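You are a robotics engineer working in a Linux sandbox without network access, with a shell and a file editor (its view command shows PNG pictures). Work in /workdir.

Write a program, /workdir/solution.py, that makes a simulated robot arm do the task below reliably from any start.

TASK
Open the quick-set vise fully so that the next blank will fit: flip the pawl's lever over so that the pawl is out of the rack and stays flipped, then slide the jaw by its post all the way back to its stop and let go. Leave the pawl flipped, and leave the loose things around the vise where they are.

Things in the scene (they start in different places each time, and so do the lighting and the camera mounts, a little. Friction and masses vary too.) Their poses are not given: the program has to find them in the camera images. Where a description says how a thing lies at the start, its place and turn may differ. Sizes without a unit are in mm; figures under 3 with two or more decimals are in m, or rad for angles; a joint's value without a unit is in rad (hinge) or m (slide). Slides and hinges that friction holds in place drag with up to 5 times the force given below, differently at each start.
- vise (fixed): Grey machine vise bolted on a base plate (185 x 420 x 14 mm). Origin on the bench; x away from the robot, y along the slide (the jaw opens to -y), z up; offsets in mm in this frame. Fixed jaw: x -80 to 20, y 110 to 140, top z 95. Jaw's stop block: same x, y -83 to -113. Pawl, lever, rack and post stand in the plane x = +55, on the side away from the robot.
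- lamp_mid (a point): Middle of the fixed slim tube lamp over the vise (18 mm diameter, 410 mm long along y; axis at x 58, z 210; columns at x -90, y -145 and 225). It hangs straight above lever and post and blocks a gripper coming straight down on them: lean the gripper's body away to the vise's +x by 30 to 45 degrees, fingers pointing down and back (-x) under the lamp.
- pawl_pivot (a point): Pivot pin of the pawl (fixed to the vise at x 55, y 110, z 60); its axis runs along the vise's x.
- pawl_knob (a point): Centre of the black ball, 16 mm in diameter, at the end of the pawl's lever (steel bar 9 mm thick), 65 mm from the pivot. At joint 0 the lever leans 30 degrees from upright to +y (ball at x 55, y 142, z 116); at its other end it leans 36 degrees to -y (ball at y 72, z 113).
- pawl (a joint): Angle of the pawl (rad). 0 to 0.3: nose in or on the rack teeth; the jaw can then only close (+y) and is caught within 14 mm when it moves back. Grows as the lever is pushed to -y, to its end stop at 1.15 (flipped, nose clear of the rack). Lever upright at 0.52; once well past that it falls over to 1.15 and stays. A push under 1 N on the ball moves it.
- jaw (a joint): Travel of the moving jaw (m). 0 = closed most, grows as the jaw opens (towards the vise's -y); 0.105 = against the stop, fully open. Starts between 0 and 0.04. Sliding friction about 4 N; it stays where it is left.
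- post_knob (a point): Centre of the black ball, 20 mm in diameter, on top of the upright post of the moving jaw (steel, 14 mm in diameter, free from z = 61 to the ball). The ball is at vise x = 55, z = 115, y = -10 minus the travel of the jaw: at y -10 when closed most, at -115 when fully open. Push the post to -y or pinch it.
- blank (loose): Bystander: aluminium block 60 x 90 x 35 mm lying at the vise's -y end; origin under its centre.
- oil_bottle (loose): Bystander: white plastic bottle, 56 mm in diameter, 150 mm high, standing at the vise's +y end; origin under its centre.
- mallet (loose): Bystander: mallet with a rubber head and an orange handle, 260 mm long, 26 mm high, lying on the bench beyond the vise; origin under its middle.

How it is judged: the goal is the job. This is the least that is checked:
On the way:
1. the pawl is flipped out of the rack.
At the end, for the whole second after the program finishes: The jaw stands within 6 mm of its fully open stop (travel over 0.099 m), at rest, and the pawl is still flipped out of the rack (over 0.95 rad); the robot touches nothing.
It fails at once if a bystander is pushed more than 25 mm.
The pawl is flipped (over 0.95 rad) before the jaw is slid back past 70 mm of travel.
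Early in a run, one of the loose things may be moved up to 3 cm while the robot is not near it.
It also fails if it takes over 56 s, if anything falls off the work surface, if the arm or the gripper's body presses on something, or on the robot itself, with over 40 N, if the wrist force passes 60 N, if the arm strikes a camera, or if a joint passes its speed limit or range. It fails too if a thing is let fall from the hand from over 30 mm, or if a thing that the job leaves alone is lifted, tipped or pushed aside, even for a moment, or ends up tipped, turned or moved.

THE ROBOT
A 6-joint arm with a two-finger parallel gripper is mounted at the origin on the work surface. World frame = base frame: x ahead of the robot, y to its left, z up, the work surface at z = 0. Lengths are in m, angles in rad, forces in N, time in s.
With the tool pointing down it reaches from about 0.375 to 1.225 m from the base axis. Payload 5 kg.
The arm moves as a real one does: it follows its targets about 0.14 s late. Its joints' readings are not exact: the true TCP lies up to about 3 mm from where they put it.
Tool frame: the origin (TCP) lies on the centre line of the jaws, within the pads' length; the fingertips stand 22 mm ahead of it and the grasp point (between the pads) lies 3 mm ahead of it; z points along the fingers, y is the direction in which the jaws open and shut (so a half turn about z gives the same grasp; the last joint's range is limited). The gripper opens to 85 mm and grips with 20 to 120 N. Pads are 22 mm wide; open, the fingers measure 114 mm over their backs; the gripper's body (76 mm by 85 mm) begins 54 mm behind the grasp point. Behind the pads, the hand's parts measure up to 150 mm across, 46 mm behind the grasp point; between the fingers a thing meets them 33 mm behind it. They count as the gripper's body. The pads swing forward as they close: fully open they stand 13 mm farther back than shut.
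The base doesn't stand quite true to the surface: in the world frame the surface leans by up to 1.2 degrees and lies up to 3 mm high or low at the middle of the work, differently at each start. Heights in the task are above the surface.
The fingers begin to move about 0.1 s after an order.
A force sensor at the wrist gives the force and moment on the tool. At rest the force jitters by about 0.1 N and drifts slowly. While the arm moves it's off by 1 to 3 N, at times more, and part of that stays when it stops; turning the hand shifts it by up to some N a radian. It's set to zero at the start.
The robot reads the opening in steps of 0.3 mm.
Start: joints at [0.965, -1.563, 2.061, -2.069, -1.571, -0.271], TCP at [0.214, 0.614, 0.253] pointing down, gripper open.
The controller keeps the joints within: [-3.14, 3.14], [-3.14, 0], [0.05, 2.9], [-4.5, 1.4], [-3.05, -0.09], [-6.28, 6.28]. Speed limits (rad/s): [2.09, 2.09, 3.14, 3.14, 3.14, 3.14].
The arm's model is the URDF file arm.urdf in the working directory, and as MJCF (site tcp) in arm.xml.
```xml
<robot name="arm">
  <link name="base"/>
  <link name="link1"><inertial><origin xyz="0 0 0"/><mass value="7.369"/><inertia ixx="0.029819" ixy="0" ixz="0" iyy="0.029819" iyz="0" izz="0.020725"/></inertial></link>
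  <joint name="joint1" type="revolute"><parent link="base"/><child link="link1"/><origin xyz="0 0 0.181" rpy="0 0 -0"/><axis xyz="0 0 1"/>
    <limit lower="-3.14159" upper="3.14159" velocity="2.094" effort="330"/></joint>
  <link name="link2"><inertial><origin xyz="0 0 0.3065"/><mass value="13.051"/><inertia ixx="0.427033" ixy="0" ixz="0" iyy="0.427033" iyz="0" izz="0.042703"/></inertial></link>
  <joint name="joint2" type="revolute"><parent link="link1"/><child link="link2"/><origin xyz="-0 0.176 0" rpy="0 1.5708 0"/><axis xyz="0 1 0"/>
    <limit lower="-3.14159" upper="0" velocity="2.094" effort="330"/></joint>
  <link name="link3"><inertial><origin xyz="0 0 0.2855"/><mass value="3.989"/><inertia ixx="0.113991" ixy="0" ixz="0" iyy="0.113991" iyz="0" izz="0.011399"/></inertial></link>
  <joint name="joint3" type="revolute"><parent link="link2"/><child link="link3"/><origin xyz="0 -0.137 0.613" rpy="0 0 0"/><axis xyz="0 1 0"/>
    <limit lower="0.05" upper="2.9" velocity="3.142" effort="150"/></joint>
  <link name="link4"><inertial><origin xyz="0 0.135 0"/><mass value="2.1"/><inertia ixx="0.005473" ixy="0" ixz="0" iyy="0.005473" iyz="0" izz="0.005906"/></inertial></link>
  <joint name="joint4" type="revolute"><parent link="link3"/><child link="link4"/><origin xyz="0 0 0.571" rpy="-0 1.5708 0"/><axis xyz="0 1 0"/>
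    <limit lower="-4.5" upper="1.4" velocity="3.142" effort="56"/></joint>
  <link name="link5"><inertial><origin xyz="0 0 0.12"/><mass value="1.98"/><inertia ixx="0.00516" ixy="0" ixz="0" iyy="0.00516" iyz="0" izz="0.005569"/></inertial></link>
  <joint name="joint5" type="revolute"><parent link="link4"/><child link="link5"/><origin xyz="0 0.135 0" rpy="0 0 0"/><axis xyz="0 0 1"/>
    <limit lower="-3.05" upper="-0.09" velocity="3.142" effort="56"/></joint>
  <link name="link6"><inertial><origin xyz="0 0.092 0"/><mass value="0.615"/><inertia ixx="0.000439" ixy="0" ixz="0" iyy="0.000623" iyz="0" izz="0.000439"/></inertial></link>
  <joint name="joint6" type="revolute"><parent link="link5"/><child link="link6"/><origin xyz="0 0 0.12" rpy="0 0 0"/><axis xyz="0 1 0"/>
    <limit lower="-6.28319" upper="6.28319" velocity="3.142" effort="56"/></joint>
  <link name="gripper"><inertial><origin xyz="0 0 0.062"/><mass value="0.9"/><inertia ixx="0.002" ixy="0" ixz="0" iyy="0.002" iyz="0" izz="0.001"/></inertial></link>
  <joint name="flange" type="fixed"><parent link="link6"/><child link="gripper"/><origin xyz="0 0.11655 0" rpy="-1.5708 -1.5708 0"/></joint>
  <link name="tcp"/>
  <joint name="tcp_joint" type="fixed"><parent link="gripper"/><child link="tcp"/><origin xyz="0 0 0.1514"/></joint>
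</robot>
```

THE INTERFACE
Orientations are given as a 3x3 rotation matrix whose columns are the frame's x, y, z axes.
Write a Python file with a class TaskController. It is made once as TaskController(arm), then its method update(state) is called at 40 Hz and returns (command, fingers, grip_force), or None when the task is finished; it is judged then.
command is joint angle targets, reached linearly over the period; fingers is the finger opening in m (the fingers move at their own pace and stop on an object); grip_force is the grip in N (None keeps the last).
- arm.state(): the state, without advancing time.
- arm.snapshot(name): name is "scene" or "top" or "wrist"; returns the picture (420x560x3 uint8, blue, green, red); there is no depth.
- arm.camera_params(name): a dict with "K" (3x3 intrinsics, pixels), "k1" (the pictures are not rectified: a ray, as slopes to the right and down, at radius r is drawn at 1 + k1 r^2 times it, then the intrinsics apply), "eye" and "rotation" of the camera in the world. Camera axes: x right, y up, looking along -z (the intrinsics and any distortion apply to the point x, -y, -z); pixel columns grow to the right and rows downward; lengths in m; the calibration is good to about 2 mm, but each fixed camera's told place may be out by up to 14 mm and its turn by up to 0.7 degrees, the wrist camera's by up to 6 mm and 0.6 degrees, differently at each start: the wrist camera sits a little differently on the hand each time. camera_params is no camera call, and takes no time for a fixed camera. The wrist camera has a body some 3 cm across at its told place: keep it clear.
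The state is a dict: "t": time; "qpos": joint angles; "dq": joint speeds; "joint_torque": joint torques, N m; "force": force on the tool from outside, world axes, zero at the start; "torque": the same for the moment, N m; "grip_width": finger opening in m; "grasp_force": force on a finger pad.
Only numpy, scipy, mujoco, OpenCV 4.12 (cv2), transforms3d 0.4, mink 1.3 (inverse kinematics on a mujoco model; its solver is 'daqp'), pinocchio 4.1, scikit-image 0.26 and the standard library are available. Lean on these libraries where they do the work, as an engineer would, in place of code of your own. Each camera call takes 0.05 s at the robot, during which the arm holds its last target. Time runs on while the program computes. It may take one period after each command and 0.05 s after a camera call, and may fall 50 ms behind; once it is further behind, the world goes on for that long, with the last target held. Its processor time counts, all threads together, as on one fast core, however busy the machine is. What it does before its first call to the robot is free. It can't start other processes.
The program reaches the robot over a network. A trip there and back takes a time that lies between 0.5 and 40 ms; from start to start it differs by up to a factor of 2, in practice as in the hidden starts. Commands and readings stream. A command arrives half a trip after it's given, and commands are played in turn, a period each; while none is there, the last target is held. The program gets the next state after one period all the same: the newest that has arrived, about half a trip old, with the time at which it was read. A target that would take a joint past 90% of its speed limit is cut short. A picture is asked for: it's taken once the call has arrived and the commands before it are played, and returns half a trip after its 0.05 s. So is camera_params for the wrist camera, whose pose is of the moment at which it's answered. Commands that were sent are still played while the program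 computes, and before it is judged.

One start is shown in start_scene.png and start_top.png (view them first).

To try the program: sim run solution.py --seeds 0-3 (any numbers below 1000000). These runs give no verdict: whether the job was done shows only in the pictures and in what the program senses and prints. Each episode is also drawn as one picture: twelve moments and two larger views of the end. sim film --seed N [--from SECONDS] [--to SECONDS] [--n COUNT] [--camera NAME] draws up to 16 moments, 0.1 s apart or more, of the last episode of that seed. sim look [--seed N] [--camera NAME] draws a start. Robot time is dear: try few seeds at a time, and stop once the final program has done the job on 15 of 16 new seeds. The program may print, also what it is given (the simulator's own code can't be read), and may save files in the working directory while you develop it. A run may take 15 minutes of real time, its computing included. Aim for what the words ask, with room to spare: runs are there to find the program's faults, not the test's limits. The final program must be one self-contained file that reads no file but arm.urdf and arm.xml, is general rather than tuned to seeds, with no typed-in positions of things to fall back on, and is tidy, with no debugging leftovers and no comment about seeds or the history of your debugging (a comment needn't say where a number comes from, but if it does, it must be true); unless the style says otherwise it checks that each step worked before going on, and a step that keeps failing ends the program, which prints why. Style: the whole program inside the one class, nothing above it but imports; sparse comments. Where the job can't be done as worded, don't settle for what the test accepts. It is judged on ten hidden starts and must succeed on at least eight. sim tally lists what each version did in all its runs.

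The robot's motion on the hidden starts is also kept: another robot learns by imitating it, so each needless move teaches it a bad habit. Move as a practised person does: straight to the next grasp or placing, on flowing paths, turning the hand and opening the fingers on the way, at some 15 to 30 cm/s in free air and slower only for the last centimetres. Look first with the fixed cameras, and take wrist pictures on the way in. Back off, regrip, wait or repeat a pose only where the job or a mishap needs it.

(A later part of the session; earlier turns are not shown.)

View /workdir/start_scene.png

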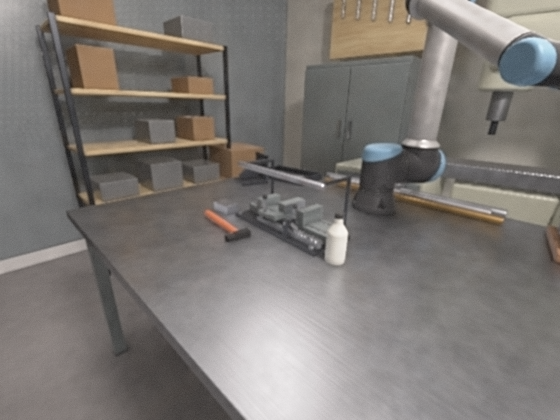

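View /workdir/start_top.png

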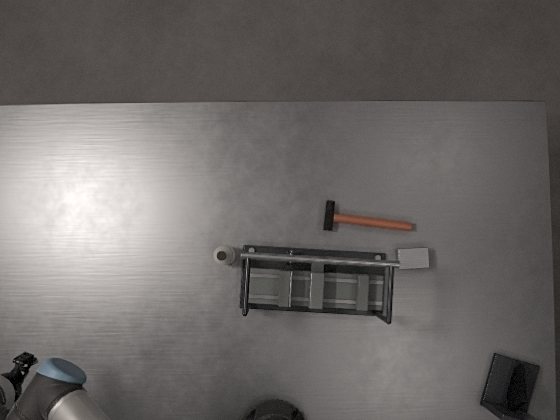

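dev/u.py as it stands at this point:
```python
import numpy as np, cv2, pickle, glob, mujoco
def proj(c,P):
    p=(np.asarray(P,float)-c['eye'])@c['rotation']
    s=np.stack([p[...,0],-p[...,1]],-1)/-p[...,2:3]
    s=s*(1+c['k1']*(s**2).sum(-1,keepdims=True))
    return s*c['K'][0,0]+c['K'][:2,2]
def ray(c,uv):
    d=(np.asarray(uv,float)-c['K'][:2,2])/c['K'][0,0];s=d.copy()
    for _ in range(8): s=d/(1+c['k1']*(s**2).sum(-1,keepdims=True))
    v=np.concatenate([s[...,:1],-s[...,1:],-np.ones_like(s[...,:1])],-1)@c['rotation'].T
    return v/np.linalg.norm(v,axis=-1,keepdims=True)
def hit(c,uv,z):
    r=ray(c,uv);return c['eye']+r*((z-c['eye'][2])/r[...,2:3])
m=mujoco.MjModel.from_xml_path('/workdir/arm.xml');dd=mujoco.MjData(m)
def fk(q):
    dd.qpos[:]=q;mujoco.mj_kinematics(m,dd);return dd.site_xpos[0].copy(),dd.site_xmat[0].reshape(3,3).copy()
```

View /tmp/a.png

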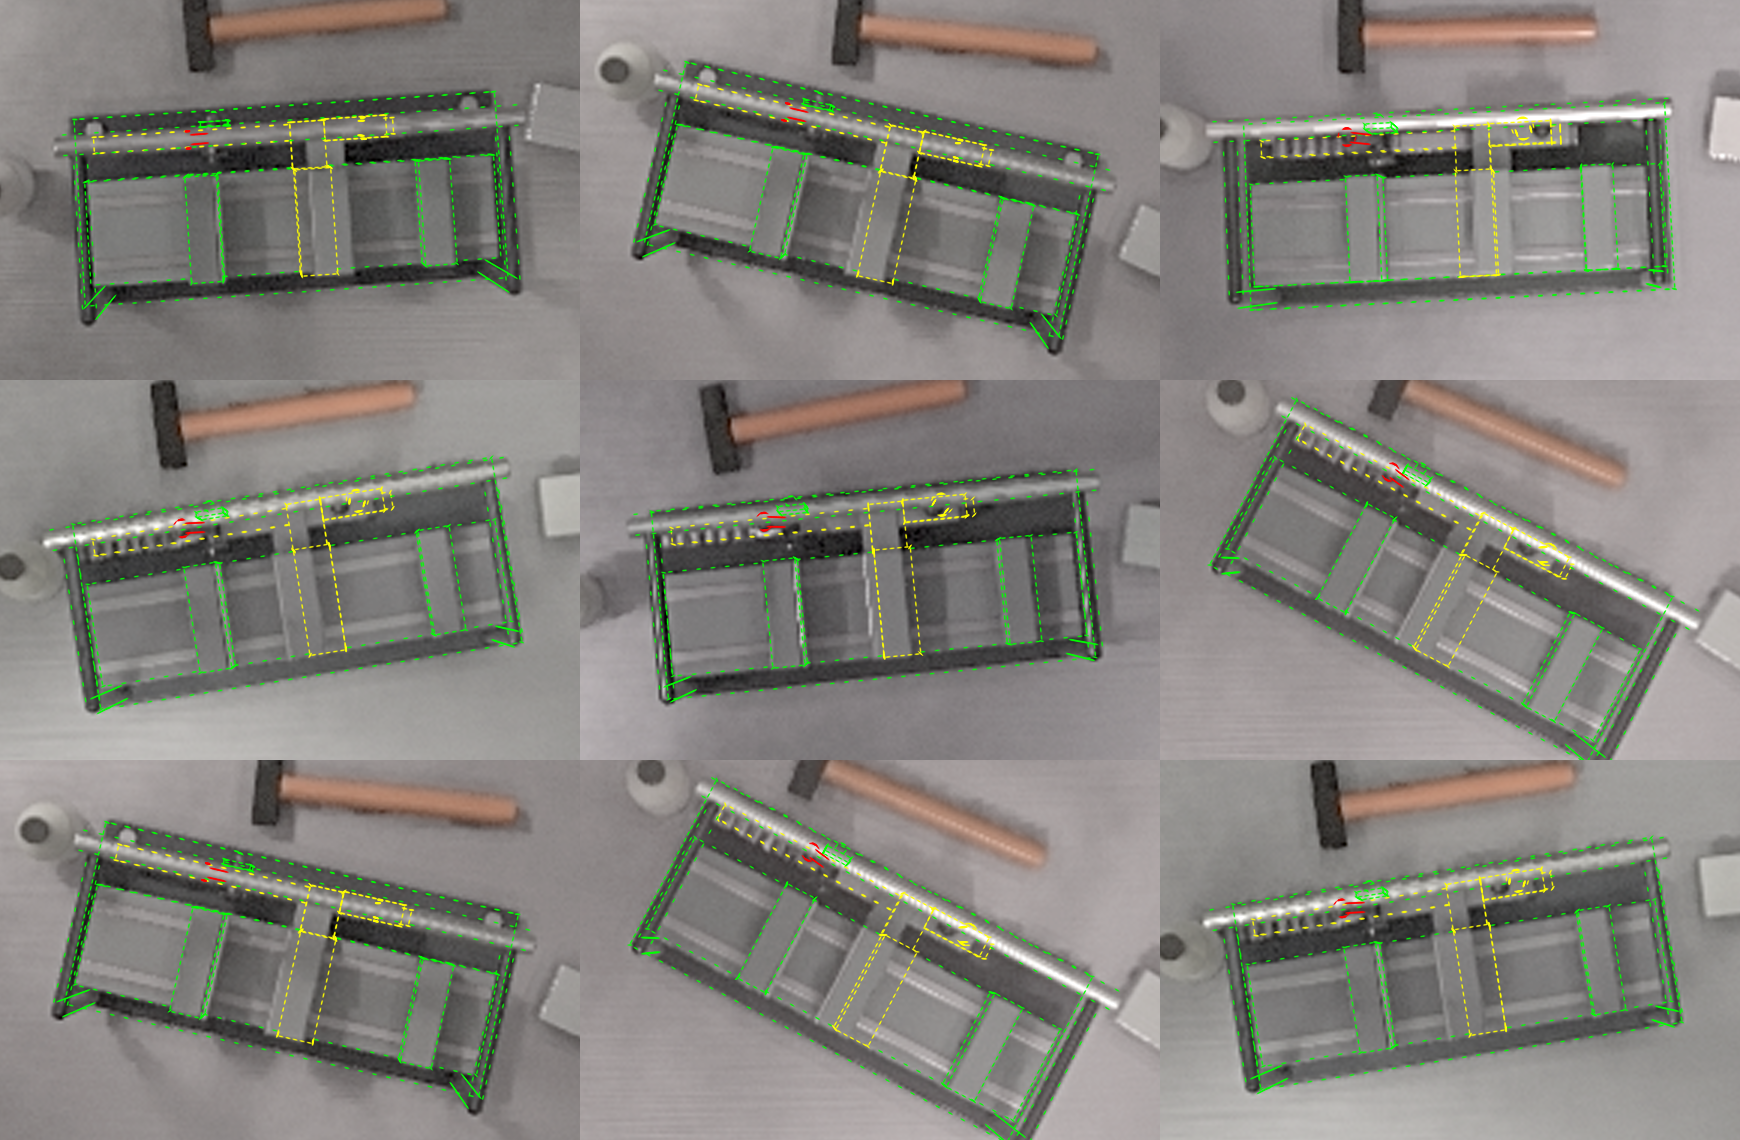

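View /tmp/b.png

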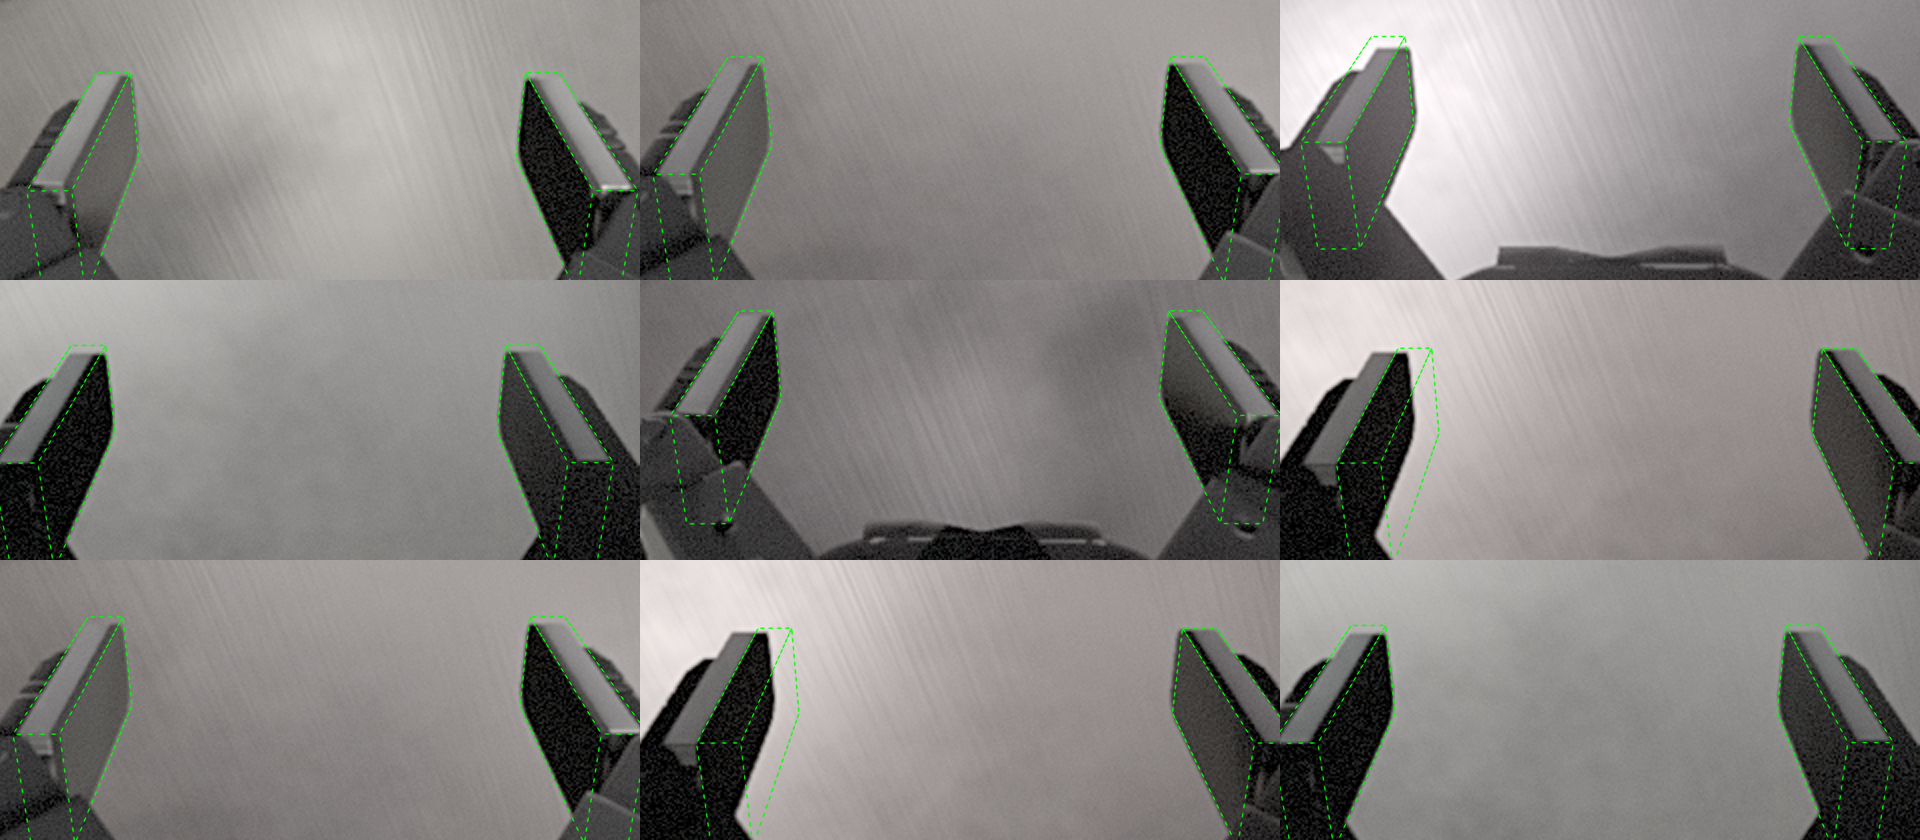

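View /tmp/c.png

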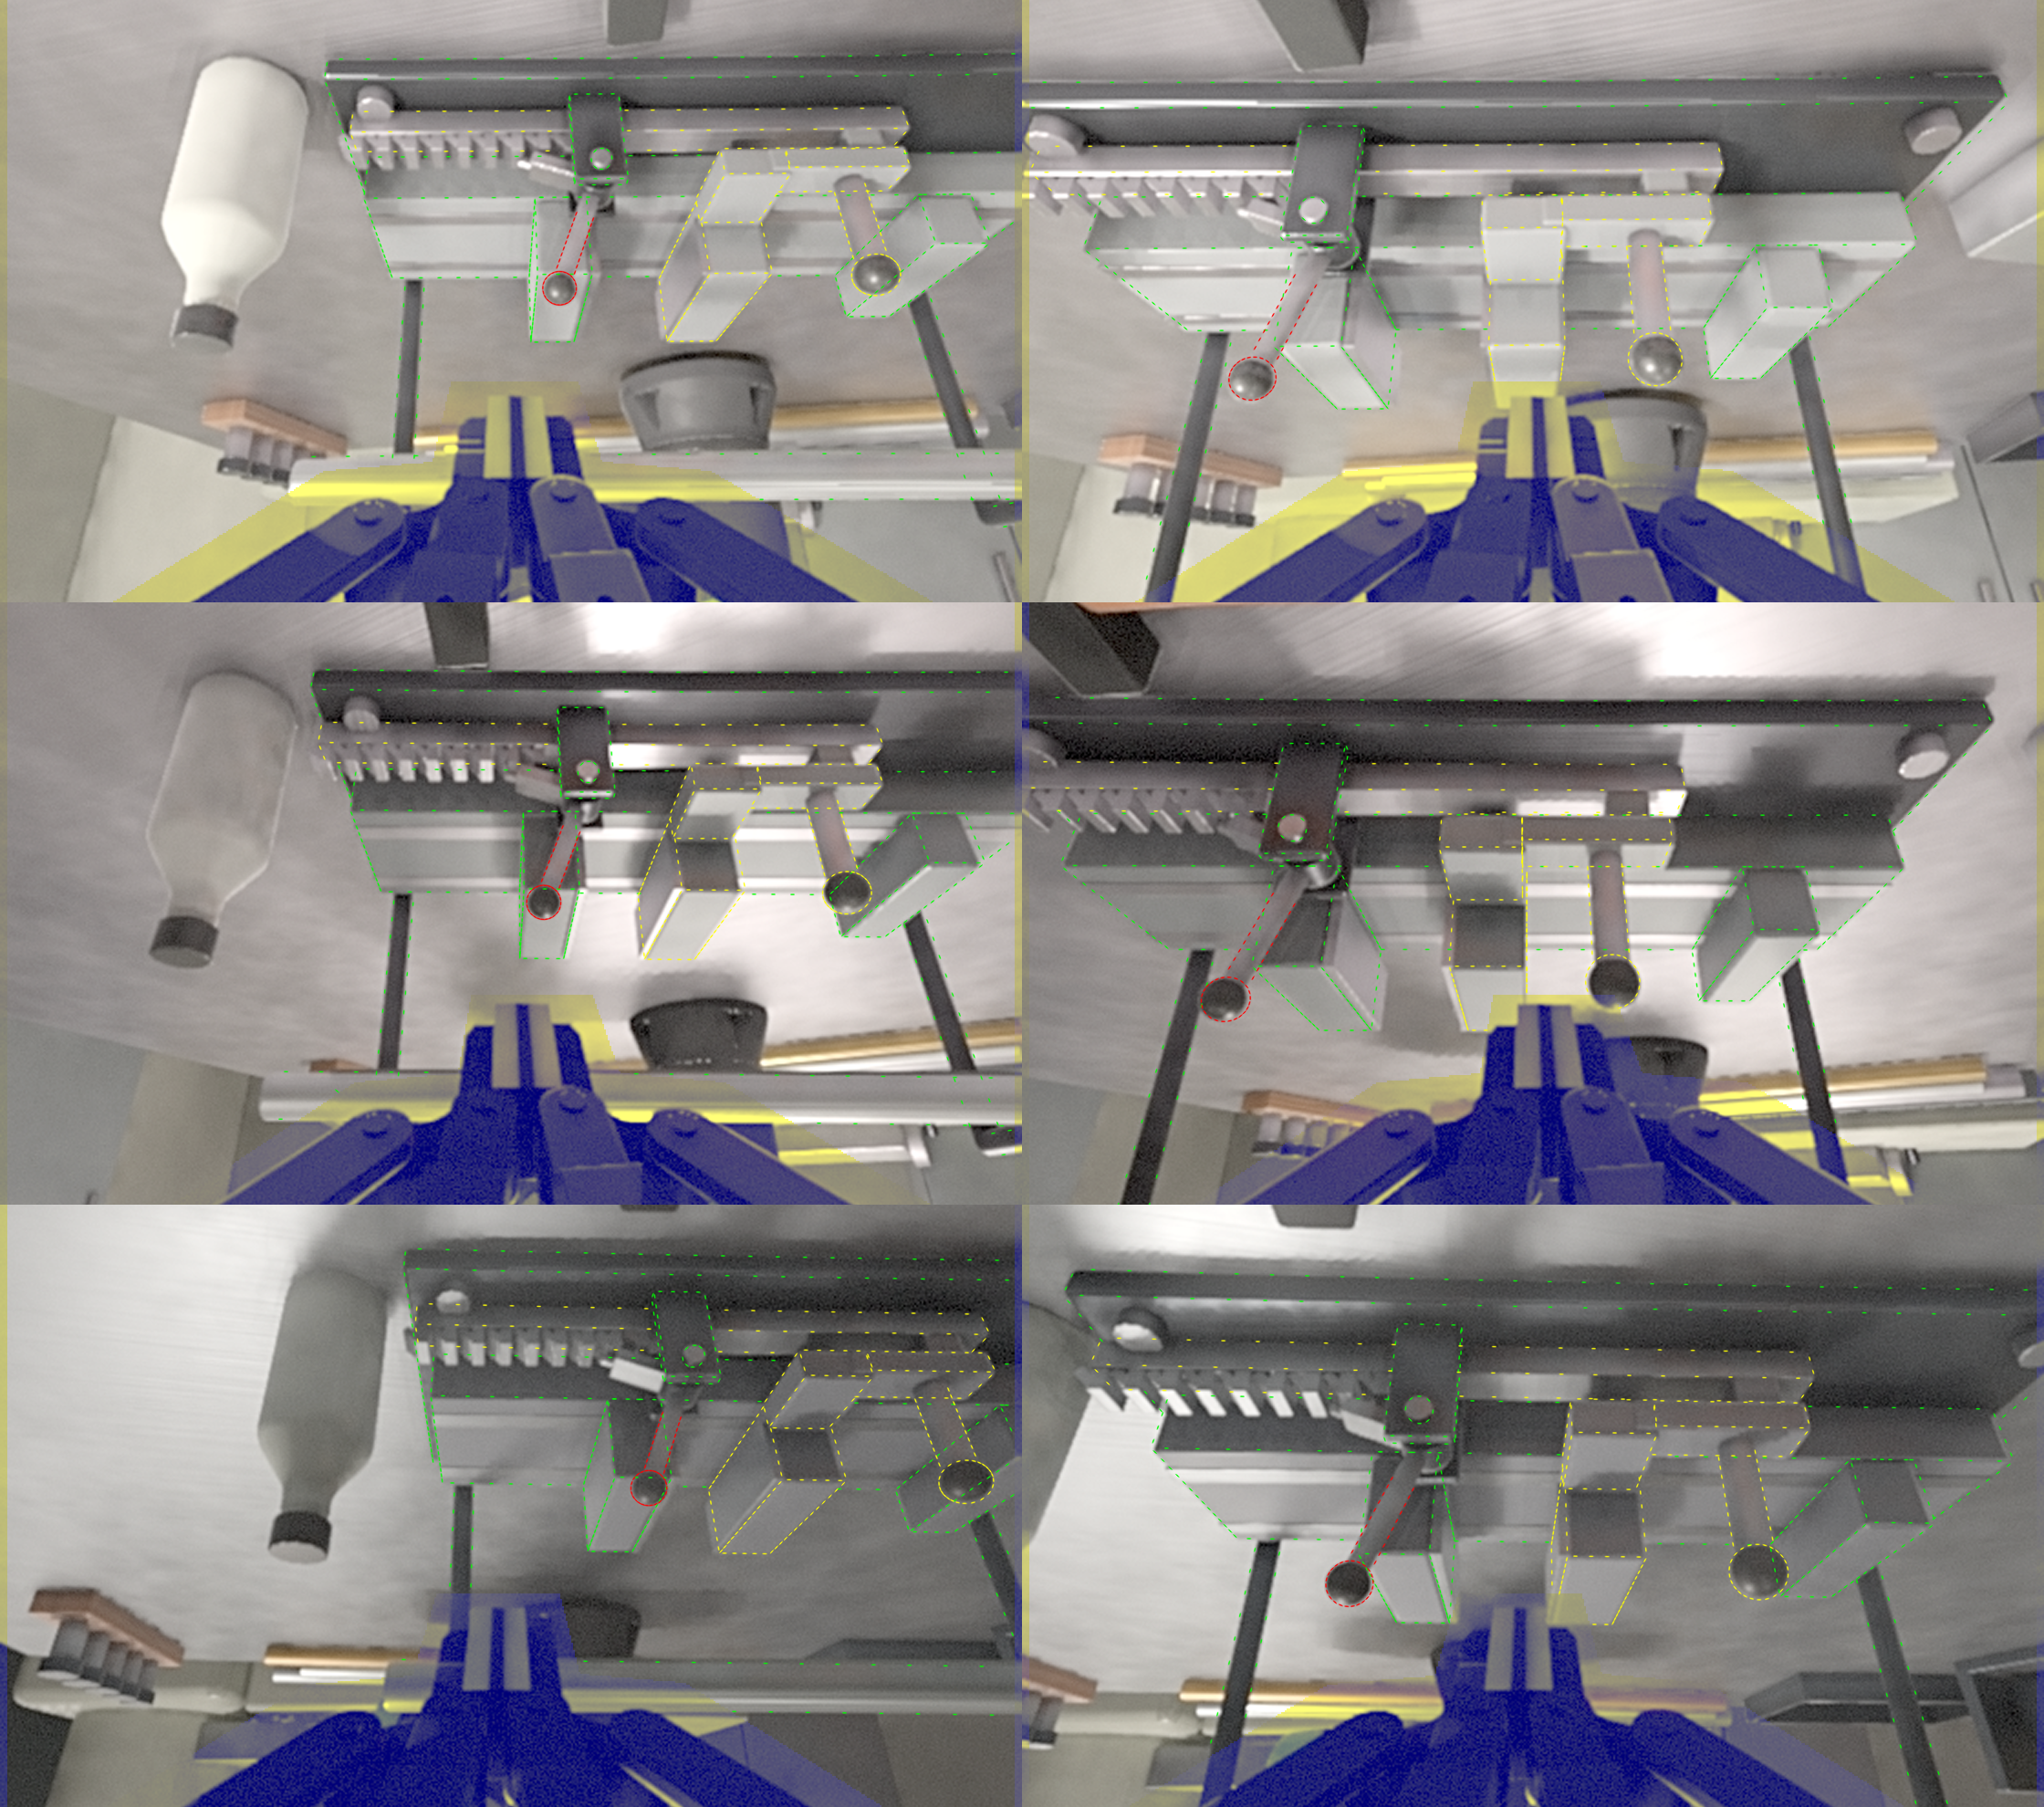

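```bash
cd /workdir/dev; cat > padba.py <<'E'
from u import *
from scipy.optimize import least_squares
from scipy.spatial.transform import Rotation as Rot
np.set_printoptions(precision=2,suppress=True)
D=[pickle.load(open(f,'rb')) for f in sorted(glob.glob('../data/p_*'))]
d=D[3];c=d['wrist'][1];p,R=fk(d['state']['qpos'])
px=lambda x,y:np.array([(x+.5)/5-.5+110,(y-1200+.5)/5-.5+260])
def res(x):
    t=x[:3];yi,yo,xr,zr=x[3:7];Q=Rot.from_rotvec([0,0,x[7]/100]).as_matrix()
    P=lambda *a:proj(c,p+R@(Q@np.array(a)+t)/1000)
    def ln(a,b,q):
        a,b=P(*a),P(*b);n=(b-a)[::-1]*[1,-1];return [n@(q-a)/np.linalg.norm(n)]
    r=[]
    for s,pts in ((-1,[(282,1337),(226,1336),(125,1606),(42,1607),(315,1350),(331,1490),(315,1565),(220,1790)]),(1,[(1345,1332),(1400,1331),(1493,1600),(1574,1600),(1313,1345),(1299,1485),(1310,1560),(1395,1770)])):
        q=[px(*a) for a in pts]
        r+=[P(11,s*yi,9)-q[0],P(11,s*yo,9)-q[1],P(11,s*yi,-28.5)-q[2],P(11,s*yo,-28.5)-q[3]]
        r+=[ln((11,s*42.7,zr),(-11,s*42.7,zr),k) for k in q[4:6]]+[ln((xr,s*42.7,9),(xr,s*42.7,-28),k) for k in q[6:]]
    r.append([(zr-8.5)*.5])
    return np.concatenate(r)
s=least_squares(res,[0,0,0,44,50,-11,9,0]);print(s.x,s.fun)
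E
python3 padba.py
```

```text
[-9.79 -3.86  5.91 48.27 53.75 -3.45  0.59 -0.42] [ 0.94 -1.14  0.11 -0.86 -0.75  0.82  0.16  0.77 -0.5  -0.49 -0.57  0.43
 -0.58 -1.07  0.45 -0.89  0.41  0.82 -0.1   0.83  0.91  0.73  0.12 -0.15
 -3.96]
```

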